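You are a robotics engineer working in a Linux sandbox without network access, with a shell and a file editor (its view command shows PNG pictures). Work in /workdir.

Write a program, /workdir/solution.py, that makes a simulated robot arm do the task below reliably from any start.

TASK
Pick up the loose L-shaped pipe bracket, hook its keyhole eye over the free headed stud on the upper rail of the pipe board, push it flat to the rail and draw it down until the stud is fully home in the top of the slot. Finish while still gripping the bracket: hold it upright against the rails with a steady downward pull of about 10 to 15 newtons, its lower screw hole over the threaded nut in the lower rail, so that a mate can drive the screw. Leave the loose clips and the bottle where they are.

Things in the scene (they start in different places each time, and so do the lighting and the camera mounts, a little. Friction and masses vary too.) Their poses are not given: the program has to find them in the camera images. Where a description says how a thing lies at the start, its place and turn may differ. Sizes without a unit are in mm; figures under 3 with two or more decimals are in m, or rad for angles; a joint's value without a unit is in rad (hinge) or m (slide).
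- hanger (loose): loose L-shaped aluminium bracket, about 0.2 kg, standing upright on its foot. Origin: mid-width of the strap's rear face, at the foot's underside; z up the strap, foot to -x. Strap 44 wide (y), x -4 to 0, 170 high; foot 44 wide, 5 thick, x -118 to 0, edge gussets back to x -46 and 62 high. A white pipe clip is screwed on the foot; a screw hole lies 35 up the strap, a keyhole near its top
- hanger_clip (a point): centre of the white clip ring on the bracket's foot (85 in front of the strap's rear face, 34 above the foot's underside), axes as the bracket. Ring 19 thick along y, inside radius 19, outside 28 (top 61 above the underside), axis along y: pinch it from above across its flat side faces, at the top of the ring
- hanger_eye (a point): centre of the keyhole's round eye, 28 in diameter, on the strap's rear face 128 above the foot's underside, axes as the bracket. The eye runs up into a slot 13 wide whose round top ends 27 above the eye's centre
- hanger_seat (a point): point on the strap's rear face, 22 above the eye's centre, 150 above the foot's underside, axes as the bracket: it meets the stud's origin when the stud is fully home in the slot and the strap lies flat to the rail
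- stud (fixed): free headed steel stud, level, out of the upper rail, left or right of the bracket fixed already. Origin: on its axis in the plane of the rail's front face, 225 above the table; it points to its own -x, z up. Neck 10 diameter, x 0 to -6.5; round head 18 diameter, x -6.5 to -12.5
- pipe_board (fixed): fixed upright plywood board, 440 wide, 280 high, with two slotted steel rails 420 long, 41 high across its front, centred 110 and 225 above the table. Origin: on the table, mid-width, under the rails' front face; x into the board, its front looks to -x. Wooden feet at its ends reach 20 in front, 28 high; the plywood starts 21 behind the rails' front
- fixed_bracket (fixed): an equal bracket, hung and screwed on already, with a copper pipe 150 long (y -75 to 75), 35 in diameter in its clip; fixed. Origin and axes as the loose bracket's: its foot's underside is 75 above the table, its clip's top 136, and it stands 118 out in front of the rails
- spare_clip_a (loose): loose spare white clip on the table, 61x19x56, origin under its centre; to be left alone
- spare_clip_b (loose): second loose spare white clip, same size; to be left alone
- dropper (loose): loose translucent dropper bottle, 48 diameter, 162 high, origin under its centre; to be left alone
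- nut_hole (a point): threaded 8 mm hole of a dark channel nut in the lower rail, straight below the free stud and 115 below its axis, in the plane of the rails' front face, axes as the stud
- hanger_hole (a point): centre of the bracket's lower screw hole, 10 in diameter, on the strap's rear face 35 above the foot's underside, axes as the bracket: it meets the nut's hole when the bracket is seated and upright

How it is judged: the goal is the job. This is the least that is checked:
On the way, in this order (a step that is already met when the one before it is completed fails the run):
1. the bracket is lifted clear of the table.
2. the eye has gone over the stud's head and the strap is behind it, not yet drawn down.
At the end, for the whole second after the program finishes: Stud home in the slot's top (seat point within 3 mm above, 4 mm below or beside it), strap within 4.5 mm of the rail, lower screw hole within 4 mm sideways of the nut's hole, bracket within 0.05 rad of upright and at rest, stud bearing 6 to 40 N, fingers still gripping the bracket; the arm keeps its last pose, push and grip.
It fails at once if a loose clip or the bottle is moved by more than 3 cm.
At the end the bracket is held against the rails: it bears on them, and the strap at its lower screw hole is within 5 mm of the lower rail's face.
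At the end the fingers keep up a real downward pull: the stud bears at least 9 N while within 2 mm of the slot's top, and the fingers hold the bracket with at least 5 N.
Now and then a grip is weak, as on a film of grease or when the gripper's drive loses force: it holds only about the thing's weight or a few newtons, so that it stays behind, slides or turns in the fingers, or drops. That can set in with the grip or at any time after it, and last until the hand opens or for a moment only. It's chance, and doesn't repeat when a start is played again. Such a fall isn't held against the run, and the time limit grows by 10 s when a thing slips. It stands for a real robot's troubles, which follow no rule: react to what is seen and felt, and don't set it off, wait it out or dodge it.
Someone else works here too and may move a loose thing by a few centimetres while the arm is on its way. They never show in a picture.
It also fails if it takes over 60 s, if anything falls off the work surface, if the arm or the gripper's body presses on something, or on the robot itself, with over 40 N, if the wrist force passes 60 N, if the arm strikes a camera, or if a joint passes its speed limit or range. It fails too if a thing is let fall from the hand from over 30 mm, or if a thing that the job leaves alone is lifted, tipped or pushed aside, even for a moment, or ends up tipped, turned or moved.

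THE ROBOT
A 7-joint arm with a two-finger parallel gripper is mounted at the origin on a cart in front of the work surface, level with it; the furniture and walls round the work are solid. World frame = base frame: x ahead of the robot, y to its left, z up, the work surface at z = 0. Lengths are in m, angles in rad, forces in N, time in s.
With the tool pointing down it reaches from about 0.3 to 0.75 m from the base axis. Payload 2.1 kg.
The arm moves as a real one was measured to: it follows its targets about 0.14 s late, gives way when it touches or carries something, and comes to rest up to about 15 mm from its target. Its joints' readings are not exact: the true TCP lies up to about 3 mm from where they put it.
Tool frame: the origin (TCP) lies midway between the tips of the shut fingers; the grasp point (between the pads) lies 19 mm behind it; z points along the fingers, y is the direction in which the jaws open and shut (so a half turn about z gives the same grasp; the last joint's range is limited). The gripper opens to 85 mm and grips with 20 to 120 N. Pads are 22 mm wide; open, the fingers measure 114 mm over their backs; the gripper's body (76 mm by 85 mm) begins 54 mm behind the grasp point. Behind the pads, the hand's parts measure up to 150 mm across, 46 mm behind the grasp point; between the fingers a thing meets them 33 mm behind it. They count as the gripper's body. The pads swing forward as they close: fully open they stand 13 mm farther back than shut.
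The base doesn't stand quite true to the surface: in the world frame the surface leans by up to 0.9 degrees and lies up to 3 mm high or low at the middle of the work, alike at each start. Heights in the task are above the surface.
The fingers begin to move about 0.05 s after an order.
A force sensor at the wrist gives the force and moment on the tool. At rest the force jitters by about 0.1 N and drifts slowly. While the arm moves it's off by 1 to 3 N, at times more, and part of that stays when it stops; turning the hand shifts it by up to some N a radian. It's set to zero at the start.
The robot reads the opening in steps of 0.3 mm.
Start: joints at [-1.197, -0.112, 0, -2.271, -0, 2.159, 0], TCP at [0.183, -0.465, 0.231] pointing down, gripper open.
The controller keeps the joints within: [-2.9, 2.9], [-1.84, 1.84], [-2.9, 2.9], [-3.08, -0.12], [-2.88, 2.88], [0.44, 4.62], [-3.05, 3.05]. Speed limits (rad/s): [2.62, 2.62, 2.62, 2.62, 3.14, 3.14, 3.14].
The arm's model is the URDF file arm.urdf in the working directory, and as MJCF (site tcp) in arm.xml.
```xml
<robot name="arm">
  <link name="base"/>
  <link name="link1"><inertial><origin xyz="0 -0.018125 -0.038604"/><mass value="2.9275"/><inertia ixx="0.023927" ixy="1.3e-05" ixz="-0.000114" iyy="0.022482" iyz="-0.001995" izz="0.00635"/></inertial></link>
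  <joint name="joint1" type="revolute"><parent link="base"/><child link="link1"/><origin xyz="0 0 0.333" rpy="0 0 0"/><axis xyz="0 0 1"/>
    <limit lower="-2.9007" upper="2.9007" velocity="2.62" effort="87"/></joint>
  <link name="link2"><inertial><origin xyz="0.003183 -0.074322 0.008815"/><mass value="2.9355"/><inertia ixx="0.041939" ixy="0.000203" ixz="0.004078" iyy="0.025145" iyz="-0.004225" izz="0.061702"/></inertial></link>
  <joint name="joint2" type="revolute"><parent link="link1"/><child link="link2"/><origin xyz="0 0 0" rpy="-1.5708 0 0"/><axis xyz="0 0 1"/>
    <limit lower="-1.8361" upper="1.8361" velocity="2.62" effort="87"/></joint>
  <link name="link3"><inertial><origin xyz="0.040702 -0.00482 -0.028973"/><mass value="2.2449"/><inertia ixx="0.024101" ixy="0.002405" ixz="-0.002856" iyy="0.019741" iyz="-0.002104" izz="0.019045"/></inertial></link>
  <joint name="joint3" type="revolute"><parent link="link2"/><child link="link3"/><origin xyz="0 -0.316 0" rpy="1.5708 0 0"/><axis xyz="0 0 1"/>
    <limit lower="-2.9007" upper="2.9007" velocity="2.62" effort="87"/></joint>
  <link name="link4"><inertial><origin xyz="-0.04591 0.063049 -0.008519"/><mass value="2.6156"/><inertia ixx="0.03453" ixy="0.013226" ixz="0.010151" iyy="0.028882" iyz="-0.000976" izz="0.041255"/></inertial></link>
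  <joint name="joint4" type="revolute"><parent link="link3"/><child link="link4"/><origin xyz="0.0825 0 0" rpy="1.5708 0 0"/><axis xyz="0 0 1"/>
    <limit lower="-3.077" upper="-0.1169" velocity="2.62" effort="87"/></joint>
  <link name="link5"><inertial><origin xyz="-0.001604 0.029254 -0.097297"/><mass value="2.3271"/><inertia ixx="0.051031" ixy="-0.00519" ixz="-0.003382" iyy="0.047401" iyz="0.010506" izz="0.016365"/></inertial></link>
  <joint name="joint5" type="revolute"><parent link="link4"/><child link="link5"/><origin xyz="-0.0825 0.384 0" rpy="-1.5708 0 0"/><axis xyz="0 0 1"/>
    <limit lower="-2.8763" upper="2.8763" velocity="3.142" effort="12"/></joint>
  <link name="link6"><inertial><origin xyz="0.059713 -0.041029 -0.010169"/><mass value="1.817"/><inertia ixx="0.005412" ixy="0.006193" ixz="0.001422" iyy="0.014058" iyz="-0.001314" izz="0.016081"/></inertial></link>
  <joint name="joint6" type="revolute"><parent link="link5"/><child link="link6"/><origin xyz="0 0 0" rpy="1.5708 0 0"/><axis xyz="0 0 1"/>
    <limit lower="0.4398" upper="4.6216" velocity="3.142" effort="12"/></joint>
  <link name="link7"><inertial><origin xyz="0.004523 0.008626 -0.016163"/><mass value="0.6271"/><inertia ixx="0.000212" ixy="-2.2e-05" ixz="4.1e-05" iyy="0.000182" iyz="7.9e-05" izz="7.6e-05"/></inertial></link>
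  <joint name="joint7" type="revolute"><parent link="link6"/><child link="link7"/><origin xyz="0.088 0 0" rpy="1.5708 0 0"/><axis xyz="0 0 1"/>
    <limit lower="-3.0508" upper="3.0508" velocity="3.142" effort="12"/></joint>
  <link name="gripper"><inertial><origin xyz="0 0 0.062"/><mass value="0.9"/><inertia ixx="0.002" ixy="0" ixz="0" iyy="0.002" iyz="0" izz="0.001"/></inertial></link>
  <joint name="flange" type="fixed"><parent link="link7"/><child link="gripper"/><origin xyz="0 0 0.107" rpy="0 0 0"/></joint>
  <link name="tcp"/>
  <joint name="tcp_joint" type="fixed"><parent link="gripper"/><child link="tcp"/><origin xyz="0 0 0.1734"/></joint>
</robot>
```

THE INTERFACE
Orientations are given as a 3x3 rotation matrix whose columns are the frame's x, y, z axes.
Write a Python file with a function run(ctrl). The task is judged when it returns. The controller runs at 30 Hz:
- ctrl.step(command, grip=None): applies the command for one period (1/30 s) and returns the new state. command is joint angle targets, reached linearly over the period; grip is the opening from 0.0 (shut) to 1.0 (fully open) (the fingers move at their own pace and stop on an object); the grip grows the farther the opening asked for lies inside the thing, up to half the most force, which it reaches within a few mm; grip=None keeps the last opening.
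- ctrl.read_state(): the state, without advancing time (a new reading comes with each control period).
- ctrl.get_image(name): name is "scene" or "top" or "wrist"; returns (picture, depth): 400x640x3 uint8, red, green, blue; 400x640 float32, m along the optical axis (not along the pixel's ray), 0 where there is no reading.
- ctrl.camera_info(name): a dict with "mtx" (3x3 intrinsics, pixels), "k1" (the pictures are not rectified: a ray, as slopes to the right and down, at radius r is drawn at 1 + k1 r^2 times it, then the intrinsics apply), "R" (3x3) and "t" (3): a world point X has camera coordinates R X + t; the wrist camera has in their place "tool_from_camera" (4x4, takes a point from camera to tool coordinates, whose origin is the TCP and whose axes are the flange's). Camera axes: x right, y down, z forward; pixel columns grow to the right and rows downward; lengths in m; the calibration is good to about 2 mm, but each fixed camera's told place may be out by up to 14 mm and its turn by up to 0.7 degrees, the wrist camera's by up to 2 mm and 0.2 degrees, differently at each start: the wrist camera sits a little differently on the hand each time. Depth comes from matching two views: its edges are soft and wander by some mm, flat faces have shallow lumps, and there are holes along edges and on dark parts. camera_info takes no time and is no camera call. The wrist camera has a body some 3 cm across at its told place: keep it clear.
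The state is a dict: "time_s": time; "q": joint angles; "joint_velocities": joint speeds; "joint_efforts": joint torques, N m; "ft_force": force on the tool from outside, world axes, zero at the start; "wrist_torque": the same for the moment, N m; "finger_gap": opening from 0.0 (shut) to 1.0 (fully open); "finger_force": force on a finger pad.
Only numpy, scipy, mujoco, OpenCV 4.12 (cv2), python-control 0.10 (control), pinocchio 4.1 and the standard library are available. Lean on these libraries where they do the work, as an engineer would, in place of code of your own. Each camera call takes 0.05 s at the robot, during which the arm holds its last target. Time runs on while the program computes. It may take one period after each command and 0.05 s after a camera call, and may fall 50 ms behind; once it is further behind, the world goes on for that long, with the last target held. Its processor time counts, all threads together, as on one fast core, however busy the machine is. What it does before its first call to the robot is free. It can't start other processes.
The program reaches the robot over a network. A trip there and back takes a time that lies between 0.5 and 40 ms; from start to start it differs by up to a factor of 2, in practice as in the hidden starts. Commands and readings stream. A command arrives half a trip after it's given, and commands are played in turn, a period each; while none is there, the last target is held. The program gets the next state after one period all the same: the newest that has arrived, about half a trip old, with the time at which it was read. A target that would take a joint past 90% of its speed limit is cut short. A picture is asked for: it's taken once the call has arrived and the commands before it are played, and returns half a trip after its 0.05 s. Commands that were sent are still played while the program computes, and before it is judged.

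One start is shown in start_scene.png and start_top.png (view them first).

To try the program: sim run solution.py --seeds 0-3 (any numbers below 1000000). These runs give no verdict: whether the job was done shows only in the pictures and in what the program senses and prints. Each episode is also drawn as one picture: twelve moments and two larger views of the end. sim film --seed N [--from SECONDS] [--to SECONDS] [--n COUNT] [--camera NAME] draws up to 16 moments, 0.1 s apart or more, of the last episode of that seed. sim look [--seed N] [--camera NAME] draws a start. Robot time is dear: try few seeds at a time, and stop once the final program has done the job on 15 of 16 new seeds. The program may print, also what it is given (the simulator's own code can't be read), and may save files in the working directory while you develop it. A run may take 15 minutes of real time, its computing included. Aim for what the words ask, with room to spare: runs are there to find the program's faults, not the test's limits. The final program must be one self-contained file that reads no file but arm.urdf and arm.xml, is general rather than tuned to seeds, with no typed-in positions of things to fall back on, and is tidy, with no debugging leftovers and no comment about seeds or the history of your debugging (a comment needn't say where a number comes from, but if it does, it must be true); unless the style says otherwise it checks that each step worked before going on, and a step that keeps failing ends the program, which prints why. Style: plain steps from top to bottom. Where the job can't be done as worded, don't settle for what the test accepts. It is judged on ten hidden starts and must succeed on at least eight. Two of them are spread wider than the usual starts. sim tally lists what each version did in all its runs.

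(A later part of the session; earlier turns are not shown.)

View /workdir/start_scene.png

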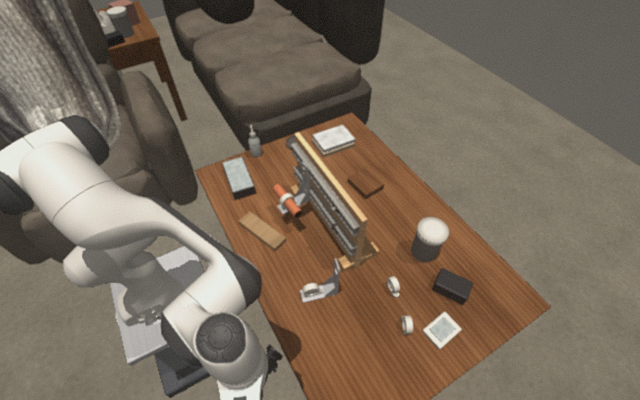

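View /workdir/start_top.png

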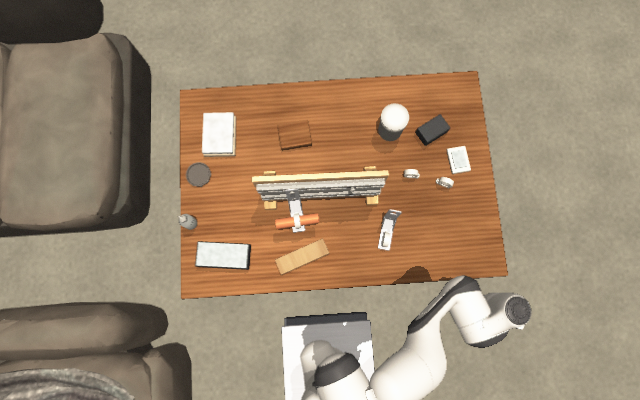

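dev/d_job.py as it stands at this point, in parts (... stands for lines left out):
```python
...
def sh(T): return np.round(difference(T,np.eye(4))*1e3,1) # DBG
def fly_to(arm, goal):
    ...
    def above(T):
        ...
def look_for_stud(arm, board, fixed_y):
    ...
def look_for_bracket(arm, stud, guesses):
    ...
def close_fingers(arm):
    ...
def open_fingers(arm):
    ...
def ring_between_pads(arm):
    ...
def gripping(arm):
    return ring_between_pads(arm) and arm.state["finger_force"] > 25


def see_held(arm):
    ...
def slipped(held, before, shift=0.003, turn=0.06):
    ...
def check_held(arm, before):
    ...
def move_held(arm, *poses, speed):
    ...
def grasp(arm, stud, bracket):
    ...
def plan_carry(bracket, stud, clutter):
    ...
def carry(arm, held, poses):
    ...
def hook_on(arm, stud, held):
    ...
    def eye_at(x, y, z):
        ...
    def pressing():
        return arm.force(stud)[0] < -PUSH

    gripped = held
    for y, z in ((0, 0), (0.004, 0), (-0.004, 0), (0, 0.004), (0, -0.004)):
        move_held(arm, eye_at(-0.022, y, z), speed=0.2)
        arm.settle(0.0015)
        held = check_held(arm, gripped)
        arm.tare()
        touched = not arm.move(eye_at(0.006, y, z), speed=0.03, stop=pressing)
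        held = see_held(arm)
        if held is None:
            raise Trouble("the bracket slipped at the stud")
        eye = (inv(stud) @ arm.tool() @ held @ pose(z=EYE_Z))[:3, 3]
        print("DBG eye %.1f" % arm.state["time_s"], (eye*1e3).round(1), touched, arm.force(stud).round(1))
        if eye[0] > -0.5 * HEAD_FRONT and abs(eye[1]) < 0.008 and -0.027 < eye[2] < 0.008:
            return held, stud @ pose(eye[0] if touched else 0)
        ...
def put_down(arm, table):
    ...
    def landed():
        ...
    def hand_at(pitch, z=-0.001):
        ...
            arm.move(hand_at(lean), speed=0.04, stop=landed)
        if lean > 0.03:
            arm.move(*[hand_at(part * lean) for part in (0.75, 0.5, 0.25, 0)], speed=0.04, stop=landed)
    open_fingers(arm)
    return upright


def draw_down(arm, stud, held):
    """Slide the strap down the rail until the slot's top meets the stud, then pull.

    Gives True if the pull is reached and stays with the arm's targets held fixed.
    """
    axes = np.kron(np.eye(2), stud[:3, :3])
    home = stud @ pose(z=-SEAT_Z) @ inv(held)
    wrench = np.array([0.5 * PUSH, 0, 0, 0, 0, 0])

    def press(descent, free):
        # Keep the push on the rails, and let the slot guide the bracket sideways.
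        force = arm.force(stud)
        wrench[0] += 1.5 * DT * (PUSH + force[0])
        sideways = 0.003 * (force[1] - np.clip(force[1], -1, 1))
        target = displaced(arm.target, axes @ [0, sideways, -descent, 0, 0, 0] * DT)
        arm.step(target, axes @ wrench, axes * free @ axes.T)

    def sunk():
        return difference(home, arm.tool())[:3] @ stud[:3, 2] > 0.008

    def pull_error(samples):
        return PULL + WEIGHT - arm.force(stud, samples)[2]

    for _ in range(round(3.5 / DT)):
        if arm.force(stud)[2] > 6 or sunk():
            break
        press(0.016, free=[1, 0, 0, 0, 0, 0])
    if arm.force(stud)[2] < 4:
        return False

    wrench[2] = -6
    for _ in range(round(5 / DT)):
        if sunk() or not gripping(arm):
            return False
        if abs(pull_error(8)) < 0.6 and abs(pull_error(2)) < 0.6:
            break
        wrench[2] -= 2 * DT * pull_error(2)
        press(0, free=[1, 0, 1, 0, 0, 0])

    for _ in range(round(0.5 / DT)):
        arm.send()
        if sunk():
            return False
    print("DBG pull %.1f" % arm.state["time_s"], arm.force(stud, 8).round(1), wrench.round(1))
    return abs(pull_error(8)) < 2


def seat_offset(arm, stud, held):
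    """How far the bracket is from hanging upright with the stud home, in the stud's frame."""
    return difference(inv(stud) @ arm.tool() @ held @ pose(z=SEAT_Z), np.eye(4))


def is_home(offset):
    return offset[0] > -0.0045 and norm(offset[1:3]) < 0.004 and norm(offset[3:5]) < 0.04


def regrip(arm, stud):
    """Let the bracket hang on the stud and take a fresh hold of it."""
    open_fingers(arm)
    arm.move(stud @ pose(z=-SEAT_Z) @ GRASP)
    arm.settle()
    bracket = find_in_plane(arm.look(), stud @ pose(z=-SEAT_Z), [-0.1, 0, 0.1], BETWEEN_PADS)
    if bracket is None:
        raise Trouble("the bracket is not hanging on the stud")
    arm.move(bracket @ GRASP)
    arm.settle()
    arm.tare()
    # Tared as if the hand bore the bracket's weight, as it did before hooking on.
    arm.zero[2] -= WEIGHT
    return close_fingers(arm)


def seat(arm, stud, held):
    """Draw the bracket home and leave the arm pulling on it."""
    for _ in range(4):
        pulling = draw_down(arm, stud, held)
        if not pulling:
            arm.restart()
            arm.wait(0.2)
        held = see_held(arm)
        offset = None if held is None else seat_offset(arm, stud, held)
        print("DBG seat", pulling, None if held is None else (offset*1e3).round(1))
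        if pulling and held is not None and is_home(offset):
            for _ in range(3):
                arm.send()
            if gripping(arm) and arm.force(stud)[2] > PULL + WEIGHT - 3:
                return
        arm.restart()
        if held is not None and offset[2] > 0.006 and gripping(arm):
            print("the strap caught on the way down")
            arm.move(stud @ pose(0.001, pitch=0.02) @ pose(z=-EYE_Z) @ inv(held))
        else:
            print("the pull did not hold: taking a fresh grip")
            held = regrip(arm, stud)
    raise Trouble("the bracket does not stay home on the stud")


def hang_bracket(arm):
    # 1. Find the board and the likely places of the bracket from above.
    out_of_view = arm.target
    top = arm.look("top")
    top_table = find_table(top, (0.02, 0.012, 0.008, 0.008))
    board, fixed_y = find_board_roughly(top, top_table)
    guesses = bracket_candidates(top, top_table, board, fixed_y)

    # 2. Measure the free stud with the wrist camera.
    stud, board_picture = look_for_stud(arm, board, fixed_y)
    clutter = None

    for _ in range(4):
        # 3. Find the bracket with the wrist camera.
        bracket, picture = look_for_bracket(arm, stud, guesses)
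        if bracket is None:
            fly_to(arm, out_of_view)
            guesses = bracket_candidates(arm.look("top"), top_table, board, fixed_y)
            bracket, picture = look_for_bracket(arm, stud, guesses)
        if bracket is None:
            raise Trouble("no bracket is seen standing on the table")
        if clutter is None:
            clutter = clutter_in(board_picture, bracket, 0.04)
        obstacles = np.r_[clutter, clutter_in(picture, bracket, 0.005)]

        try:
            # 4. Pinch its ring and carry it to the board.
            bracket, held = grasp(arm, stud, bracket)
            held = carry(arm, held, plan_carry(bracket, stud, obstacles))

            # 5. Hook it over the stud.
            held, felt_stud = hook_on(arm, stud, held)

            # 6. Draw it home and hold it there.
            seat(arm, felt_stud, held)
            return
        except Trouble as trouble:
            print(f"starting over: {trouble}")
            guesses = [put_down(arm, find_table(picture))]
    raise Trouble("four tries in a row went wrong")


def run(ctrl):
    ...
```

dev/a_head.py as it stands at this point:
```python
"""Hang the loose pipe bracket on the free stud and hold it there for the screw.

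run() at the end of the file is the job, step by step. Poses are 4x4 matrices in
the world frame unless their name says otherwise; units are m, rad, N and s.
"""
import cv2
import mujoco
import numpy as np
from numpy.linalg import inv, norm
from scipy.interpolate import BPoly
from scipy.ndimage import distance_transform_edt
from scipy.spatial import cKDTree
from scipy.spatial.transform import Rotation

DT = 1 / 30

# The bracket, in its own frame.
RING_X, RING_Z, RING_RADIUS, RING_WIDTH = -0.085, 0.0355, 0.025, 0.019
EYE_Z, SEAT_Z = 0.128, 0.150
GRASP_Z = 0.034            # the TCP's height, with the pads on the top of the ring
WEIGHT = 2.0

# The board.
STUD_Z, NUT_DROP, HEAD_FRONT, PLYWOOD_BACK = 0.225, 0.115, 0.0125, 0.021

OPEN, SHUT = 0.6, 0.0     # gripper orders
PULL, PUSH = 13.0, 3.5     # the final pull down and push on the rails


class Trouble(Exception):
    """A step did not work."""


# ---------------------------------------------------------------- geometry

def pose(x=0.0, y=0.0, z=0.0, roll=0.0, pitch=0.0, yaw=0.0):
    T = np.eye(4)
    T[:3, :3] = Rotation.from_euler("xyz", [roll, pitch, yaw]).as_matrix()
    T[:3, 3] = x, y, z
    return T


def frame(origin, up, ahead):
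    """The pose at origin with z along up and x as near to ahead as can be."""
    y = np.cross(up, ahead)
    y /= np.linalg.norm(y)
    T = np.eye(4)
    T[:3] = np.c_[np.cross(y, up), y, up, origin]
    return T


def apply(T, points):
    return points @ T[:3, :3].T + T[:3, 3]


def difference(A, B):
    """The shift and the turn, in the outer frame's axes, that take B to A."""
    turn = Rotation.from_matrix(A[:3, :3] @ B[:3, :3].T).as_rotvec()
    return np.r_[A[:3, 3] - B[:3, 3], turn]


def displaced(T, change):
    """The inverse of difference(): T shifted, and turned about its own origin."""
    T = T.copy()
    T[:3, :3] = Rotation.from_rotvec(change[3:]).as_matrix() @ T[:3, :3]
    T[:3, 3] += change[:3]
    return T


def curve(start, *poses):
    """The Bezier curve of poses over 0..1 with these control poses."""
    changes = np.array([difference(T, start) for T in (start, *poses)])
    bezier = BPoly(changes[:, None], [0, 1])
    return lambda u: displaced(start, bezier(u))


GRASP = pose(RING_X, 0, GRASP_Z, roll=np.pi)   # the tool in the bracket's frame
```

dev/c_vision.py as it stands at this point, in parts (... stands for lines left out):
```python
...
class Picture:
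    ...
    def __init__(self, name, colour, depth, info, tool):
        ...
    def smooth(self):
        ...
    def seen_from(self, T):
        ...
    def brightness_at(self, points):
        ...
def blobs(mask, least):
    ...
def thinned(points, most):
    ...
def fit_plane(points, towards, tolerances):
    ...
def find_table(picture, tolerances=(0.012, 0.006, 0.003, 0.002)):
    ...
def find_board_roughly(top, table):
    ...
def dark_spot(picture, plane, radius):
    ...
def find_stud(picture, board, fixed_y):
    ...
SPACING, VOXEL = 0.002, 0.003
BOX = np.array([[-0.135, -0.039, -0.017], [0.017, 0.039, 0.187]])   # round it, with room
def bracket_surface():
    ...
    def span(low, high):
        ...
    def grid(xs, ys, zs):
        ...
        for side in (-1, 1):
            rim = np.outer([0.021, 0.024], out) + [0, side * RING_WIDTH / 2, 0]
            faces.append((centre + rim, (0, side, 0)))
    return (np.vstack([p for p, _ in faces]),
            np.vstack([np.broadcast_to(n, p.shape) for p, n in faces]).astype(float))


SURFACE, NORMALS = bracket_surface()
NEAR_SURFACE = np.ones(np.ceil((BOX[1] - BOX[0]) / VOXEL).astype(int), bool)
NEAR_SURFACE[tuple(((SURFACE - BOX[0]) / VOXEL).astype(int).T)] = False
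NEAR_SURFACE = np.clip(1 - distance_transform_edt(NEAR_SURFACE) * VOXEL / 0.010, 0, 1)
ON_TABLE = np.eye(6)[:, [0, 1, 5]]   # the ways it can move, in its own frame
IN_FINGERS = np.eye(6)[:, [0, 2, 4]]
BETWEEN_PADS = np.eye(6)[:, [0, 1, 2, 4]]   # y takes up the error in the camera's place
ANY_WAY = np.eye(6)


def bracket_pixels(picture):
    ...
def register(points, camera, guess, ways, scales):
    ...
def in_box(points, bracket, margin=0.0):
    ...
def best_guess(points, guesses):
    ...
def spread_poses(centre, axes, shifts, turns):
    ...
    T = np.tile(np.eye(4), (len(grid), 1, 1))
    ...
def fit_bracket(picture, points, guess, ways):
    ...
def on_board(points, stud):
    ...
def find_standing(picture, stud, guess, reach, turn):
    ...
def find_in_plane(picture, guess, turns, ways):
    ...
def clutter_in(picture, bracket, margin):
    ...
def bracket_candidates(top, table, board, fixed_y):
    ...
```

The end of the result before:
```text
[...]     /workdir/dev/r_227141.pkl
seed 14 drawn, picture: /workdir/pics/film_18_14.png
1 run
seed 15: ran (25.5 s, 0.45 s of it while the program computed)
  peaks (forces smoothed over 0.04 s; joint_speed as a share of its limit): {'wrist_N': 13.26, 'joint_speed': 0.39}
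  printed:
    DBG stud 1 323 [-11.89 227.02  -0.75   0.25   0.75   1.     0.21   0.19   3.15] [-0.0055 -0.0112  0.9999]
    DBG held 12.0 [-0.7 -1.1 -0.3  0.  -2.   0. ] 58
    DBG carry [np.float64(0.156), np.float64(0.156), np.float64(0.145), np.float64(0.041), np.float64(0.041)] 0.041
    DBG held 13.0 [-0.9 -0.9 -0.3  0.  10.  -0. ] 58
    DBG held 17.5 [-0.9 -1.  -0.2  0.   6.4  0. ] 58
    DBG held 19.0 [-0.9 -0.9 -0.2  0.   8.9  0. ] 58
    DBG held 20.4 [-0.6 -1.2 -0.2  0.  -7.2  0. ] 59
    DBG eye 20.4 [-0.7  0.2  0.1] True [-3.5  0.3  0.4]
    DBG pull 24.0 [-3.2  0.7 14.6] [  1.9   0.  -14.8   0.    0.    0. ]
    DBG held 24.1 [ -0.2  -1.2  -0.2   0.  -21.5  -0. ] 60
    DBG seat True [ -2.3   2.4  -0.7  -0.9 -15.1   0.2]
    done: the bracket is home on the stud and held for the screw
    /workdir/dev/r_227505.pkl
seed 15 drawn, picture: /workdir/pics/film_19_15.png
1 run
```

```bash
cd /workdir; python3 -c "
import pickle
l,_=pickle.load(open('dev/r_225840.pkl','rb'));print([(round(x['time_s'],2),round(x['finger_force'],1)) for x in l if 25.7<x['time_s']<27.3])"
python3 - <<'E'
s=open('dev/d_job.py').read()
s=s.replace("return held, stud @ pose(eye[0] if touched else 0)","return held, stud @ pose(eye[0] if touched else 0, y, z)")
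s=s.replace('["finger_force"] > 25','["finger_force"] > 35')
a=s.index("def seat_offset");b=s.index("def regrip")
s=s[:a]+s[b:]
a=s.index("def seat(");b=s.index("def hang_bracket")
s=s[:a]+'''def seat(arm, stud, held):
    """Draw the bracket home and leave the arm pulling on it; gives whether that worked."""
    for _ in range(4):
        pulling = draw_down(arm, stud, held)
        if not pulling:
            arm.restart()
            arm.wait(0.2)
        held = see_held(arm)
        if held is not None:
            offset = difference(inv(stud) @ arm.tool() @ held @ pose(z=SEAT_Z), np.eye(4))
            out, aside, up, roll, pitch = offset[:5] * [-1, 1, 1, 1, 1]
            home = out < 0.0045 and abs(aside) < 0.007 and abs(up) < 0.005
            upright = abs(roll) < 0.02 and abs(pitch) < 0.04
            if pulling and home and upright and pull_holds(arm, stud, 0.1):
                force = arm.force(stud, 8)
                print(f"seat {1000 * out:.1f} mm off the rail, {1000 * aside:.1f} aside, "
                      f"{1000 * up:.1f} up; roll {roll:.3f}, pitch {pitch:.3f} rad; "
                      f"pull {force[2] - WEIGHT:.1f} N, push {-force[0]:.1f} N")
                return True
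        arm.restart()
        if held is not None and up >= 0.005 and gripping(arm):
            print("the strap caught on the way down: going back up")
            arm.move(stud @ pose(0.001, pitch=0.02) @ pose(z=-EYE_Z) @ inv(held))
        else:
            print("the bracket is not held home: taking a fresh grip")
            held = regrip(arm, stud)
    return False


'''+s[b:]
a=s.index("def draw_down");b=s.index("def regrip")
s=s[:a]+'''def pull_error(arm, stud, samples=2):
    """The pull that is lacking; the force was tared with the bracket's weight in the hand."""
    return PULL + WEIGHT - arm.force(stud, samples)[2]


def pull_holds(arm, stud, duration):
    """Whether the grip and the pull stay while the arm's command is left as it is."""
    for _ in range(round(duration / DT)):
        arm.send()
        if not gripping(arm) or pull_error(arm, stud) > 5:
            return False
    return abs(pull_error(arm, stud, 8)) < 1.8


def draw_down(arm, stud, held):
    """Slide the strap down until the slot's top meets the stud; gives whether it then pulls."""
    axes = np.kron(np.eye(2), stud[:3, :3])
    home = stud @ pose(z=-SEAT_Z) @ inv(held)
    wrench = np.array([0.5 * PUSH, 0, 0, 0, 0, 0])

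    def press(descent, free):
        # Keep the push on the rails, and let the slot guide the bracket sideways.
        force = arm.force(stud)
        wrench[0] += 1.5 * DT * (PUSH + force[0])
        sideways = 0.003 * (force[1] - np.clip(force[1], -1, 1))
        target = displaced(arm.target, axes @ [0, sideways, -descent, 0, 0, 0] * DT)
        arm.step(target, axes @ wrench, axes * free @ axes.T)

    def sunk():
        return difference(home, arm.tool())[:3] @ stud[:3, 2] > 0.008

    for _ in range(round(3.5 / DT)):
        if arm.force(stud)[2] > 6 or sunk():
            break
        press(0.016, free=[1, 0, 0, 0, 0, 0])
    if arm.force(stud)[2] < 4:
        return False

    wrench[2] = -6
    for _ in range(round(4 / DT)):
        if sunk() or not gripping(arm):
            return False
        if max(abs(pull_error(arm, stud, 8)), abs(pull_error(arm, stud))) < 0.6:
            break
        wrench[2] -= 2 * DT * pull_error(arm, stud)
        press(0, free=[1, 0, 1, 0, 0, 0])
    return pull_holds(arm, stud, 0.5)


'''+s[b:]
s=s.replace('''            seat(arm, felt_stud, held)
            return
        except Trouble as trouble:
            print(f"starting over: {trouble}")
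            guesses = [put_down(arm, find_table(picture))]
''','''            seated = seat(arm, felt_stud, held)
        except Trouble as trouble:
            print(f"starting over: {trouble}")
            guesses = [put_down(arm, find_table(picture))]
            continue
        if not seated:
            raise Trouble("the bracket does not stay home on the stud")
        return
''')
open('dev/d_job.py','w').write(s)
E
cat > dev/build.sh <<'E'
cat dev/[a-d]_*.py | grep -v DBG | cat -s | python3 -c "
import sys,re
s=sys.stdin.read()
s=re.sub(r'\n+(?=(def |class |# -----))',r'\n\n\n',s)
s=re.sub(r'(# -----.*)\n+',r'\1\n\n',s)
s=s.replace('\n\nGRASP = pose','\n\n\nGRASP = pose').replace('\n\nSURFACE, NORMALS =','\n\n\nSURFACE, NORMALS =')
open('solution.py','w').write(s)"
E
sh dev/build.sh; cat solution.py; python3 -m pyflakes solution.py
```

```text
[(25.73, 0.0), (25.76, 2.0), (25.79, 44.9), (25.82, 58.4), (25.86, 58.6), (25.89, 58.6), (25.93, 58.6), (25.96, 58.6), (25.99, 58.6), (26.02, 58.6), (26.06, 58.5), (26.09, 58.6), (26.26, 24.5), (26.29, 24.5), (26.32, 24.4), (26.36, 24.4), (26.39, 24.4), (26.48, 24.4), (26.52, 24.4), (26.55, 24.4), (26.58, 24.3), (26.62, 24.4), (26.65, 24.4), (26.68, 24.4), (26.72, 24.4), (26.75, 24.4), (26.78, 24.4), (26.82, 24.4), (26.85, 0.0), (26.88, 0.0), (26.92, 0.0), (26.95, 0.0), (26.98, 0.0), (27.02, 0.0), (27.05, 0.0), (27.08, 0.0), (27.12, 0.0), (27.15, 0.0), (27.18, 0.0), (27.22, 0.0), (27.25, 0.0), (27.28, 0.0)]
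"""Hang the loose pipe bracket on the free stud and hold it there for the screw.

run() at the end of the file is the job, step by step. Poses are 4x4 matrices in
the world frame unless their name says otherwise; units are m, rad, N and s.
"""
import cv2
import mujoco
import numpy as np
from numpy.linalg import inv, norm
from scipy.interpolate import BPoly
from scipy.ndimage import distance_transform_edt
from scipy.spatial import cKDTree
from scipy.spatial.transform import Rotation

DT = 1 / 30

# The bracket, in its own frame.
RING_X, RING_Z, RING_RADIUS, RING_WIDTH = -0.085, 0.0355, 0.025, 0.019
EYE_Z, SEAT_Z = 0.128, 0.150
GRASP_Z = 0.034            # the TCP's height, with the pads on the top of the ring
WEIGHT = 2.0

# The board.
STUD_Z, NUT_DROP, HEAD_FRONT, PLYWOOD_BACK = 0.225, 0.115, 0.0125, 0.021

OPEN, SHUT = 0.6, 0.0     # gripper orders
PULL, PUSH = 13.0, 3.5     # the final pull down and push on the rails


class Trouble(Exception):
    """A step did not work."""


# ---------------------------------------------------------------- geometry

def pose(x=0.0, y=0.0, z=0.0, roll=0.0, pitch=0.0, yaw=0.0):
    T = np.eye(4)
    T[:3, :3] = Rotation.from_euler("xyz", [roll, pitch, yaw]).as_matrix()
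    T[:3, 3] = x, y, z
    return T


def frame(origin, up, ahead):
    """The pose at origin with z along up and x as near to ahead as can be."""
    y = np.cross(up, ahead)
    y /= np.linalg.norm(y)
    T = np.eye(4)
    T[:3] = np.c_[np.cross(y, up), y, up, origin]
    return T


def apply(T, points):
    return points @ T[:3, :3].T + T[:3, 3]


def difference(A, B):
    """The shift and the turn, in the outer frame's axes, that take B to A."""
    turn = Rotation.from_matrix(A[:3, :3] @ B[:3, :3].T).as_rotvec()
    return np.r_[A[:3, 3] - B[:3, 3], turn]


def displaced(T, change):
    """The inverse of difference(): T shifted, and turned about its own origin."""
    T = T.copy()
    T[:3, :3] = Rotation.from_rotvec(change[3:]).as_matrix() @ T[:3, :3]
    T[:3, 3] += change[:3]
    return T


def curve(start, *poses):
    """The Bezier curve of poses over 0..1 with these control poses."""
    changes = np.array([difference(T, start) for T in (start, *poses)])
    bezier = BPoly(changes[:, None], [0, 1])
    return lambda u: displaced(start, bezier(u))


GRASP = pose(RING_X, 0, GRASP_Z, roll=np.pi)   # the tool in the bracket's frame


# ---------------------------------------------------------------- the arm

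class Arm:
    """Follows tool poses closely, in spite of the joints' soft springs and friction.

    The drives act as a spring and damper on each joint plus one on the flange.
    step() works out the torque that is wanted and offsets the targets to get it.
    """

    JOINT_SPRING = np.diag([40.0, 30, 50, 25, 35, 25, 10])
    JOINT_DAMPER = np.diag([5.0, 6, 5, 5, 3, 2, 1])
    FLANGE_SPRING = np.repeat([400.0, 15], 3)
    FLANGE_DAMPER = np.repeat([37.0, 2], 3)
    FRICTION = np.array([0.9, 1.1, 0.75, 0.85, 1.07, 0.5, 0.38])
    FLANGE = np.array([0, 0, -0.1734])   # in the tool's frame
    ACCELERATION = 1.0

    def __init__(self, ctrl):
        self.model = mujoco.MjModel.from_xml_path("arm.xml")
        self.data = mujoco.MjData(self.model)
        self.ctrl = ctrl
        self.state = ctrl.read_state()
        self.plan = [np.array(self.state["q"])] * 5   # the latest planned joint angles
        self.command = self.plan[-1]
        self.target = self.tool()
        self.integral = np.zeros(7)
        self.grip = 1.0
        self.zero = np.zeros(6)
        self.felt = [self.reading()] * 8

    def kinematics(self, q):
        """The tool's pose and its Jacobian."""
        self.data.qpos[:] = q
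        mujoco.mj_kinematics(self.model, self.data)
        mujoco.mj_comPos(self.model, self.data)
        T, J = np.eye(4), np.zeros((6, 7))
        T[:3, :3], T[:3, 3] = self.data.site_xmat[0].reshape(3, 3), self.data.site_xpos[0]
        mujoco.mj_jacSite(self.model, self.data, J[:3], J[3:], 0)
        return T, J

    def tool(self):
        return self.kinematics(self.state["q"])[0]

    def reading(self):
        return np.r_[self.state["ft_force"], self.state["wrist_torque"]]

    def tare(self):
        self.zero = np.mean(self.felt, axis=0)

    def force(self, axes, samples=2):
        """The force on the tool since the last tare, along a frame's axes."""
        return (np.mean(self.felt[-samples:], axis=0) - self.zero)[:3] @ axes[:3, :3]

    def gap(self):
        return 0.085 * self.state["finger_gap"]

    def send(self):
        """Play the present command for one period."""
        self.state = self.ctrl.step(self.command, self.grip)
        self.felt = self.felt[1:] + [self.reading()]

    def step(self, target, wrench=np.zeros(6), free=np.zeros((6, 6))):
        """Go one period towards a tool pose while exerting a wrench at the TCP.

        free projects on the directions in which the arm is not held to the pose.
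        """
        q = self.plan[-1]
        for _ in range(2):
            T, J = self.kinematics(q)
            J_inverse = J.T @ inv(J @ J.T + 1e-5 * np.eye(6))
            elbow_up = -0.03 * q[2] * np.eye(7)[2]
            q = q + J_inverse @ (difference(target, T) - J @ elbow_up) + elbow_up
        low, high = self.model.jnt_range.T
        if np.any(q < low + 0.03) or np.any(q > high - 0.03):
            raise Trouble("the pose is out of the arm's reach")
        self.target, self.plan = target, self.plan[1:] + [q]
        plan = self.plan

        flange = J.copy()
        flange[:3] += np.cross(J[3:].T, T[:3, :3] @ self.FLANGE).T
        spring = self.JOINT_SPRING + flange.T * self.FLANGE_SPRING @ flange
        damper = self.JOINT_DAMPER + flange.T * self.FLANGE_DAMPER @ flange
        speed = (plan[4] - plan[3]) / DT
        inertia = np.zeros(7)
        mujoco.mj_crb(self.model, self.data)
        mujoco.mj_mulM(self.model, self.data, inertia, (plan[4] - 2 * plan[3] + plan[2]) / DT ** 2)

        # The reading in hand answers the plan of three periods ago.
        error = plan[1] - self.state["q"]
        speed_error = (plan[2] - plan[0]) / (2 * DT) - self.state["joint_velocities"]
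        yielded = J_inverse @ free @ J @ error
        error = error - yielded
        self.integral += DT * (4 * spring @ error + 0.5 * self.FRICTION * np.tanh(error / 0.002))
        self.integral = np.clip(self.integral, -2.5 * self.FRICTION, 2.5 * self.FRICTION)
        torque = (inertia + damper @ (speed + 0.5 * speed_error) + spring @ error + self.integral
                  + 0.8 * self.FRICTION * np.tanh(speed / 0.01 + error / 0.002) + J.T @ wrench)
        self.command = np.clip(plan[3] - yielded + np.linalg.solve(spring, torque),
                               low + 0.01, high - 0.01)
        self.send()

    def restart(self):
        """Take the pose that the arm is in as its target."""
        self.plan = [np.array(self.state["q"])] * 5
        self.target = self.tool()

    def move(self, *poses, speed=0.3, stop=None):
        """Go smoothly to the last pose, drawn towards the others on the way.

        speed is the top speed. Returns False if stop() cut the move short.
        """
        path = curve(self.target, *poses)

        def at(t):
            return path(t ** 3 * (10 - 15 * t + 6 * t * t))

        marks = [at(t) for t in np.linspace(0, 1, 21)]
        rates = 20 * np.array([difference(b, a) for a, b in zip(marks, marks[1:])])
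        paces = norm(rates[:, :3], axis=1)
        sharpest = 20 * norm(np.diff(rates[:, :3], axis=0), axis=1).max()
        duration = max(paces.max() / speed, np.sqrt(sharpest / self.ACCELERATION),
                       norm(rates[:, 3:], axis=1).max() / 1.3, 0.3)
        before = self.force(np.eye(4), 4)
        times = np.linspace(0, 1, round(duration / DT) + 1)
        for t in times[1:]:
            self.step(at(t))
            if stop and stop():
                break
            if norm(self.force(np.eye(4)) - before) > 16:
                self.restart()
                raise Trouble("the hand bumped into something")
        else:
            return True
        braking = int(paces[min(int(20 * t), 19)] / duration / (3 * self.ACCELERATION) / DT)
        for rate in np.linspace(1, 0, braking + 2)[1:-1]:
            t = min(t + rate * times[1], 1)
            self.step(at(t))
        if not braking:
            self.restart()
        return False

    def wait(self, duration):
        for _ in range(round(duration / DT)):
            self.step(self.target)

    def settle(self, within=0.001, patience=0.9):
        """Wait for the tool to come to rest on its target."""
        self.wait(0.13)
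        for _ in range(round(patience / DT)):
            miss = difference(self.target, self.tool())
            still = np.max(abs(self.state["joint_velocities"])) < 0.012
            if still and norm(miss[:3]) < within and norm(miss[3:]) < 5 * within:
                return
            self.step(self.target)

    def look(self, name="wrist"):
        colour, depth = self.ctrl.get_image(name)
        self.state = self.ctrl.read_state()
        return Picture(name, colour, depth, self.ctrl.camera_info(name), self.tool())


# ---------------------------------------------------------------- pictures

class Picture:
    """A colour picture with the world point of each pixel."""

    rays = {}

    def __init__(self, name, colour, depth, info, tool):
        self.colour, self.depth, self.tool = colour, depth, tool
        self.mtx, self.distortion = info["mtx"], np.array([info["k1"], 0, 0, 0])
        if name == "wrist":
            self.camera = tool @ info["tool_from_camera"]
        else:
            self.camera = inv(np.r_[np.c_[info["R"], info["t"]], [[0, 0, 0, 1]]])
        key = (name, self.mtx.tobytes())
        if key not in self.rays:
            slopes = cv2.initInverseRectificationMap(
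                self.mtx, self.distortion, None, np.eye(3), depth.shape[::-1], cv2.CV_32FC1)
            self.rays[key] = np.dstack([*slopes, np.ones_like(depth)])
        self.points = cv2.transform(self.rays[key] * depth[..., None], self.camera[:3])
        hsv = cv2.cvtColor(colour, cv2.COLOR_RGB2HSV)
        self.grey = (hsv[..., 1] < 70) & (hsv[..., 2] > 38)
        self.valid = depth > 0

    def smooth(self):
        """The pixels whose depth is not blurred by an edge."""
        spread = cv2.morphologyEx(self.depth, cv2.MORPH_GRADIENT, np.ones((3, 3), np.uint8))
        return self.valid & (spread < 0.035 * self.depth)

    def seen_from(self, T):
        """The x, y and z of every pixel in the frame T."""
        return cv2.split(cv2.transform(self.points, inv(T)[:3]))

    def brightness_at(self, points):
        """The picture's brightness at a grid of world points."""
        pixels, _ = cv2.projectPoints(apply(inv(self.camera), points.reshape(-1, 3)),
                                      np.zeros(3), np.zeros(3), self.mtx, self.distortion)
        pixels = pixels.reshape(*points.shape[:2], 2).astype(np.float32)
        bright = cv2.cvtColor(self.colour, cv2.COLOR_RGB2GRAY).astype(np.float32)
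        return cv2.remap(bright, pixels, None, cv2.INTER_LINEAR)


def blobs(mask, least):
    """The connected parts of a mask with at least so many pixels, largest first."""
    _, labels, stats, _ = cv2.connectedComponentsWithStats(mask.astype(np.uint8))
    areas = stats[1:, cv2.CC_STAT_AREA]
    return [labels == i + 1 for i in np.argsort(-areas) if areas[i] >= least]


def thinned(points, most):
    return points[np.linspace(0, len(points) - 1, min(most, len(points))).astype(int)]


def fit_plane(points, towards, tolerances):
    """A point and the normal of the plane that most of the points lie in."""
    if len(points) < 300:
        raise Trouble("too little of a flat face is in view")
    points = thinned(points, 4000).astype(float)
    centre, normal = np.median(points, axis=0), np.asarray(towards, float)
    for tolerance in tolerances:
        near = points[abs((points - centre) @ normal) < tolerance]
        if len(near) < 100:
            raise Trouble("a face that should be flat is not")
        centre = near.mean(axis=0)
        normal = np.linalg.eigh(np.cov(near.T))[1][:, 0]
    return centre, normal * np.sign(normal @ towards)


def find_table(picture, tolerances=(0.012, 0.006, 0.003, 0.002)):
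    """A frame in the table's surface, above or below the world's origin."""
    x, _, z = cv2.split(picture.points)
    low = picture.valid & (x > 0.25) & (abs(z) < 0.05)
    centre, up = fit_plane(picture.points[low], (0, 0, 1), tolerances)
    return frame([0, 0, centre @ up / up[2]], up, (1, 0, 0))


# ---------------------------------------------------------------- the board

def find_board_roughly(top, table):
    """The board's pose, and the fixed bracket's place along it, from the top camera."""
    x, y, z = top.seen_from(table)
    crest = top.valid & (x > 0.35) & (z > 0.235) & (z < 0.30)
    for blob in blobs(crest, 200):
        flat = np.c_[x[blob], y[blob]]
        spread, axes = np.linalg.eigh(np.cov(flat.T))
        if spread[0] < 0.03 ** 2 and spread[1] > 0.09 ** 2:
            break
    else:
        raise Trouble("the board is not in the top camera's picture")
    ahead = axes[:, 0] * np.sign(axes[0, 0])
    board = table @ pose(*flat.mean(axis=0), yaw=np.arctan2(ahead[1], ahead[0])) @ pose(-0.018)

    x, y, z = top.seen_from(board)
    y = y[top.valid & ~top.grey & (abs(x - RING_X) < 0.035) & (abs(y) < 0.24) & (abs(z - 0.12) < 0.03)]
    if len(y) < 60:
        raise Trouble("the fixed bracket's pipe is not in the top camera's picture")
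    on_pipe = max((y[abs(y - middle) < 0.08] for middle in np.arange(-0.2, 0.2, 0.01)), key=len)
    return board, float(on_pipe.mean())


def dark_spot(picture, plane, radius):
    """The y and z of the round dark spot near a frame's origin, and its contrast."""
    step, reach = 0.00025, 20
    y, z = np.meshgrid(*[np.arange(-3 * reach, 3 * reach + 1) * step] * 2)
    patch = picture.brightness_at(apply(plane, np.dstack([0 * y, y, z])))
    patch = np.minimum(patch, np.median(patch[np.hypot(y, z) < 0.009]))
    inner, outer = (cv2.GaussianBlur(patch, None, k * radius / step) for k in (0.5, 0.9))
    contrast = np.where(np.hypot(y, z) < reach * step, 1 - inner / (outer + 1), 0)
    best = np.argmax(contrast)
    return np.array([y.flat[best], z.flat[best]]), contrast.flat[best]


def find_stud(picture, board, fixed_y):
< truncated lines 354-561 >
... yaw=yaws[scores.argmax()])))
    return [T for score, T in sorted(candidates, key=lambda candidate: -candidate[0]) if score > 0]


# ---------------------------------------------------------------- the steps

def fly_to(arm, goal):
    """Go to a pose high over the table, on an arc that passes above the board."""
    def above(T):
        return pose(z=max(0.37 - T[2, 3], 0.0)) @ T

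    if arm.target[2, 3] < 0.2:
        arm.move(pose(z=0.2 - arm.target[2, 3]) @ arm.target)
    arm.move(above(arm.target), above(goal), goal, speed=0.65)
    arm.settle(0.004)


def look_for_stud(arm, board, fixed_y):
    """Look at the free side of the board from close by; gives the stud and the picture."""
    places = list(-np.sign(fixed_y) * np.array([0.11, 0.16, 0.04, -0.16]))
    for _ in range(5):
        if not places:
            break
        y = places.pop(0)
        fly_to(arm, board @ pose(-0.075, y - 0.015, 0.27, roll=np.pi, pitch=-0.6))
        picture = arm.look()
        try:
            stud = find_stud(picture, board, fixed_y)
        except Trouble as trouble:
            print(f"looking again: {trouble}")
            continue
        stud_y = (inv(board) @ stud)[1, 3]
        if abs(stud_y - y) < 0.045:   # well clear of both fingers in the picture
            return stud, picture
        places.insert(0, stud_y)
    raise Trouble("the free stud was not found")


def look_for_bracket(arm, stud, guesses):
    """Look down at each likely place; gives the bracket, or None, and the picture."""
    for guess in guesses[:3]:
        x, y, z = (guess @ pose(-0.05))[:3, 3]
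        fly_to(arm, pose(x, y, z, yaw=np.arctan2(y, x)) @ pose(-0.06, 0, 0.30, roll=np.pi))
        picture = arm.look()
        bracket = find_standing(picture, stud, guess, 0.08, np.pi)
        if bracket is not None:
            return bracket, picture
    return None, None


def close_fingers(arm):
    """Pinch the ring; gives the bracket's pose in the tool's frame."""
    for opening in np.r_[np.linspace(OPEN, 0.3, 6), np.linspace(0.28, 0.12, 9), SHUT]:
        arm.grip = opening
        arm.wait(DT)
    arm.wait(0.2)
    if not gripping(arm):
        raise Trouble("the fingers did not get a firm hold of the ring")
    held = see_held(arm)
    if held is None or slipped(held, inv(GRASP), 0.006, 0.1):
        raise Trouble("the bracket does not sit right in the fingers")
    return held


def open_fingers(arm):
    arm.grip = OPEN
    for _ in range(round(1.0 / DT)):
        arm.wait(DT)
        if arm.state["finger_gap"] > OPEN - 0.05:
            return


def ring_between_pads(arm):
    return abs(arm.gap() - RING_WIDTH) < 0.005


def gripping(arm):
    return ring_between_pads(arm) and arm.state["finger_force"] > 35


def see_held(arm):
    """The bracket's pose in the tool's frame as the wrist camera sees it, or None."""
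    picture = arm.look()
    bracket = find_in_plane(picture, picture.tool @ inv(GRASP), np.arange(-0.4, 1.7, 0.1),
                            BETWEEN_PADS)
    return None if bracket is None else inv(picture.tool) @ bracket


def slipped(held, before, shift=0.003, turn=0.06):
    change = difference(held @ GRASP, before @ GRASP)
    return norm(change[:3]) > shift or norm(change[3:]) > turn


def check_held(arm, before):
    """Make sure that the bracket has stayed put in the fingers; gives its pose in them."""
    held = see_held(arm)
    if held is None or slipped(held, before) or not gripping(arm):
        raise Trouble("the bracket slipped in the fingers")
    return held


def move_held(arm, *poses, speed):
    if not arm.move(*poses, speed=speed, stop=lambda: not gripping(arm)):
        raise Trouble("the grip failed on the way")


def grasp(arm, stud, bracket):
    """Come down over the ring, looking again on the way in case it has been moved."""
    arm.grip = OPEN
    over = bracket @ pose(z=0.06) @ GRASP
    arm.move(pose(z=0.12) @ over, over, speed=0.35)
    for _ in range(6):
        arm.settle(0.0015)
        bracket = find_standing(arm.look(), stud, bracket, 0.056, 0.68)
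        if bracket is None:
            raise Trouble("the bracket is no longer where it was")
        miss = difference(inv(bracket) @ arm.tool(), GRASP)
        if norm(miss[:3]) < 0.003 and norm(miss[3:]) < 0.05:
            return bracket, close_fingers(arm)
        if norm(miss[:2]) > 0.010 or norm(miss[3:]) > 0.15:
            if miss[2] < 0.04:
                arm.move(pose(z=0.06 - miss[2]) @ arm.target)
            arm.move(bracket @ pose(z=0.06) @ GRASP)
            continue
        arm.tare()
        if not arm.move(bracket @ GRASP, speed=0.08, stop=lambda: arm.force(bracket)[2] > 6):
            raise Trouble("the fingers met something on the way down")
    raise Trouble("the hand did not get lined up with the ring")


def plan_carry(bracket, stud, clutter):
    """Control poses for the bracket on a low, clear way to the foot of the board."""
    floor = stud @ pose(z=-STUD_Z)
    x0, y0, _ = (inv(floor) @ bracket)[:3, 3]
    clutter = thinned(clutter, 8000)
    clutter = clutter[~on_board(apply(pose(*0.013 * stud[:3, 0]), clutter), stud)]
    options = []
    for standoff in (0.04, 0.10, 0.16, 0.22, 0.28):
        poses = [bracket, floor @ pose(min(x0, -standoff), y0), floor @ pose(-standoff),
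                 floor @ pose(-0.04)]
        path = list(map(curve(*poses), np.linspace(0, 1, 20)))
        if options and min(norm((T @ GRASP)[:2, 3]) for T in path) < 0.32:
            break   # too close to the robot's base
        height = 0.02
        for T in path:
            x, y, z = apply(inv(T), clutter).T
            below_bracket = (x > -0.133) & (x < 0.015) & (abs(y) < 0.04)
            below_hand = (x > -0.19) & (x < -0.035) & (abs(y) < 0.085)
            height = np.r_[height, z[below_bracket] + 0.02, z[below_hand] - 0.06].max()
        options.append((height + 0.05 * standoff, height, poses))
    _, height, poses = min(options, key=lambda option: option[0])
    if height > 0.22:
        raise Trouble("there is no clear way to the stud")
    return [T @ pose(z=height) for T in poses]


def carry(arm, held, poses):
    """Lift the bracket and take it along the planned way."""
    move_held(arm, poses[0] @ inv(held), speed=0.1)
    arm.settle(0.003)
    check_held(arm, held)
    move_held(arm, *[T @ inv(held) for T in poses[1:]], speed=0.35)
    arm.settle(0.003)
    return check_held(arm, held)


def hook_on(arm, stud, held):
    """Pass the eye over the stud's head and push the strap to the rail.

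    Gives the bracket's pose in the tool's frame, and the stud's as corrected by touch.
    """
    def eye_at(x, y, z):
        # The strap leans in a little, so that its top is first to reach the rails.
        return stud @ pose(x, y, z, pitch=0.01) @ pose(z=-EYE_Z) @ inv(held)

    def pressing():
        return arm.force(stud)[0] < -PUSH

    gripped = held
    for y, z in ((0, 0), (0.004, 0), (-0.004, 0), (0, 0.004), (0, -0.004)):
        move_held(arm, eye_at(-0.022, y, z), speed=0.2)
        arm.settle(0.0015)
        held = check_held(arm, gripped)
        arm.tare()
        touched = not arm.move(eye_at(0.006, y, z), speed=0.03, stop=pressing)
        held = see_held(arm)
        if held is None:
            raise Trouble("the bracket slipped at the stud")
        eye = (inv(stud) @ arm.tool() @ held @ pose(z=EYE_Z))[:3, 3]
        if eye[0] > -0.5 * HEAD_FRONT and abs(eye[1]) < 0.008 and -0.027 < eye[2] < 0.008:
            return held, stud @ pose(eye[0] if touched else 0, y, z)
        arm.move(stud @ pose(-0.018) @ inv(stud) @ arm.target)
        if not touched:
            raise Trouble("the bracket slipped at the stud")
        gripped = held = check_held(arm, held)
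        print("the eye missed the stud's head")
    raise Trouble("the eye does not go over the stud's head")


def put_down(arm, table):
    """Stand the bracket on the table if it is in the hand; gives where to look for it."""
    arm.settle(0.004, patience=0.4)
    held = see_held(arm) if ring_between_pads(arm) else None
    bracket = arm.tool() @ (inv(GRASP) if held is None else held)
    heel = inv(table) @ bracket
    lean = np.arctan2(-heel[2, 0], heel[2, 2])
    upright = table @ pose(*heel[:2, 3], yaw=np.arctan2(-heel[0, 1], heel[1, 1]))
    start = arm.tool()

    def landed():
        return arm.force(table)[2] > 8

    def hand_at(pitch, z=-0.001):
        # The hand keeps its attitude while the bracket turns about the pads.
        pivot = pose(RING_X, 0, RING_Z + RING_RADIUS)
        shift = (upright @ pose(z=z, pitch=pitch) @ pivot - bracket @ pivot)[:3, 3]
        return pose(*shift) @ start

    if ring_between_pads(arm):
        arm.tare()
        if held is not None and heel[2, 3] > 0.04:
            arm.move(hand_at(lean, z=0.03), speed=0.1, stop=landed)
        # Lower it until its heel is on the table, then let it right itself.
        if not landed():
            arm.move(hand_at(lean), speed=0.04, stop=landed)
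        if lean > 0.03:
            arm.move(*[hand_at(part * lean) for part in (0.75, 0.5, 0.25, 0)], speed=0.04, stop=landed)
    open_fingers(arm)
    return upright


def pull_error(arm, stud, samples=2):
    """The pull that is lacking; the force was tared with the bracket's weight in the hand."""
    return PULL + WEIGHT - arm.force(stud, samples)[2]


def pull_holds(arm, stud, duration):
    """Whether the grip and the pull stay while the arm's command is left as it is."""
    for _ in range(round(duration / DT)):
        arm.send()
        if not gripping(arm) or pull_error(arm, stud) > 5:
            return False
    return abs(pull_error(arm, stud, 8)) < 1.8


def draw_down(arm, stud, held):
    """Slide the strap down until the slot's top meets the stud; gives whether it then pulls."""
    axes = np.kron(np.eye(2), stud[:3, :3])
    home = stud @ pose(z=-SEAT_Z) @ inv(held)
    wrench = np.array([0.5 * PUSH, 0, 0, 0, 0, 0])

    def press(descent, free):
        # Keep the push on the rails, and let the slot guide the bracket sideways.
        force = arm.force(stud)
        wrench[0] += 1.5 * DT * (PUSH + force[0])
        sideways = 0.003 * (force[1] - np.clip(force[1], -1, 1))
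        target = displaced(arm.target, axes @ [0, sideways, -descent, 0, 0, 0] * DT)
        arm.step(target, axes @ wrench, axes * free @ axes.T)

    def sunk():
        return difference(home, arm.tool())[:3] @ stud[:3, 2] > 0.008

    for _ in range(round(3.5 / DT)):
        if arm.force(stud)[2] > 6 or sunk():
            break
        press(0.016, free=[1, 0, 0, 0, 0, 0])
    if arm.force(stud)[2] < 4:
        return False

    wrench[2] = -6
    for _ in range(round(4 / DT)):
        if sunk() or not gripping(arm):
            return False
        if max(abs(pull_error(arm, stud, 8)), abs(pull_error(arm, stud))) < 0.6:
            break
        wrench[2] -= 2 * DT * pull_error(arm, stud)
        press(0, free=[1, 0, 1, 0, 0, 0])
    return pull_holds(arm, stud, 0.5)


def regrip(arm, stud):
    """Let the bracket hang on the stud and take a fresh hold of it."""
    open_fingers(arm)
    arm.move(stud @ pose(z=-SEAT_Z) @ GRASP)
    arm.settle()
    bracket = find_in_plane(arm.look(), stud @ pose(z=-SEAT_Z), [-0.1, 0, 0.1], BETWEEN_PADS)
    if bracket is None:
        raise Trouble("the bracket is not hanging on the stud")
    arm.move(bracket @ GRASP)
    arm.settle()
    arm.tare()
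    # Tared as if the hand bore the bracket's weight, as it did before hooking on.
    arm.zero[2] -= WEIGHT
    return close_fingers(arm)


def seat(arm, stud, held):
    """Draw the bracket home and leave the arm pulling on it; gives whether that worked."""
    for _ in range(4):
        pulling = draw_down(arm, stud, held)
        if not pulling:
            arm.restart()
            arm.wait(0.2)
        held = see_held(arm)
        if held is not None:
            offset = difference(inv(stud) @ arm.tool() @ held @ pose(z=SEAT_Z), np.eye(4))
            out, aside, up, roll, pitch = offset[:5] * [-1, 1, 1, 1, 1]
            home = out < 0.0045 and abs(aside) < 0.007 and abs(up) < 0.005
            upright = abs(roll) < 0.02 and abs(pitch) < 0.04
            if pulling and home and upright and pull_holds(arm, stud, 0.1):
                force = arm.force(stud, 8)
                print(f"seat {1000 * out:.1f} mm off the rail, {1000 * aside:.1f} aside, "
                      f"{1000 * up:.1f} up; roll {roll:.3f}, pitch {pitch:.3f} rad; "
                      f"pull {force[2] - WEIGHT:.1f} N, push {-force[0]:.1f} N")
                return True
        arm.restart()
        if held is not None and up >= 0.005 and gripping(arm):
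            print("the strap caught on the way down: going back up")
            arm.move(stud @ pose(0.001, pitch=0.02) @ pose(z=-EYE_Z) @ inv(held))
        else:
            print("the bracket is not held home: taking a fresh grip")
            held = regrip(arm, stud)
    return False


def hang_bracket(arm):
    # 1. Find the board and the likely places of the bracket from above.
    out_of_view = arm.target
    top = arm.look("top")
    top_table = find_table(top, (0.02, 0.012, 0.008, 0.008))
    board, fixed_y = find_board_roughly(top, top_table)
    guesses = bracket_candidates(top, top_table, board, fixed_y)

    # 2. Measure the free stud with the wrist camera.
    stud, board_picture = look_for_stud(arm, board, fixed_y)
    clutter = None

    for _ in range(4):
        # 3. Find the bracket with the wrist camera.
        bracket, picture = look_for_bracket(arm, stud, guesses)
        if bracket is None:
            fly_to(arm, out_of_view)
            guesses = bracket_candidates(arm.look("top"), top_table, board, fixed_y)
            bracket, picture = look_for_bracket(arm, stud, guesses)
        if bracket is None:
            raise Trouble("no bracket is seen standing on the table")
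        if clutter is None:
            clutter = clutter_in(board_picture, bracket, 0.04)
        obstacles = np.r_[clutter, clutter_in(picture, bracket, 0.005)]

        try:
            # 4. Pinch its ring and carry it to the board.
            bracket, held = grasp(arm, stud, bracket)
            held = carry(arm, held, plan_carry(bracket, stud, obstacles))

            # 5. Hook it over the stud.
            held, felt_stud = hook_on(arm, stud, held)

            # 6. Draw it home and hold it there.
            seated = seat(arm, felt_stud, held)
        except Trouble as trouble:
            print(f"starting over: {trouble}")
            guesses = [put_down(arm, find_table(picture))]
            continue
        if not seated:
            raise Trouble("the bracket does not stay home on the stud")
        return
    raise Trouble("four tries in a row went wrong")


def run(ctrl):
    arm = Arm(ctrl)
    try:
        hang_bracket(arm)
    except Trouble as trouble:
        print(f"stopped: {trouble}")
    else:
        print("done: the bracket is home on the stud and held for the screw")
```

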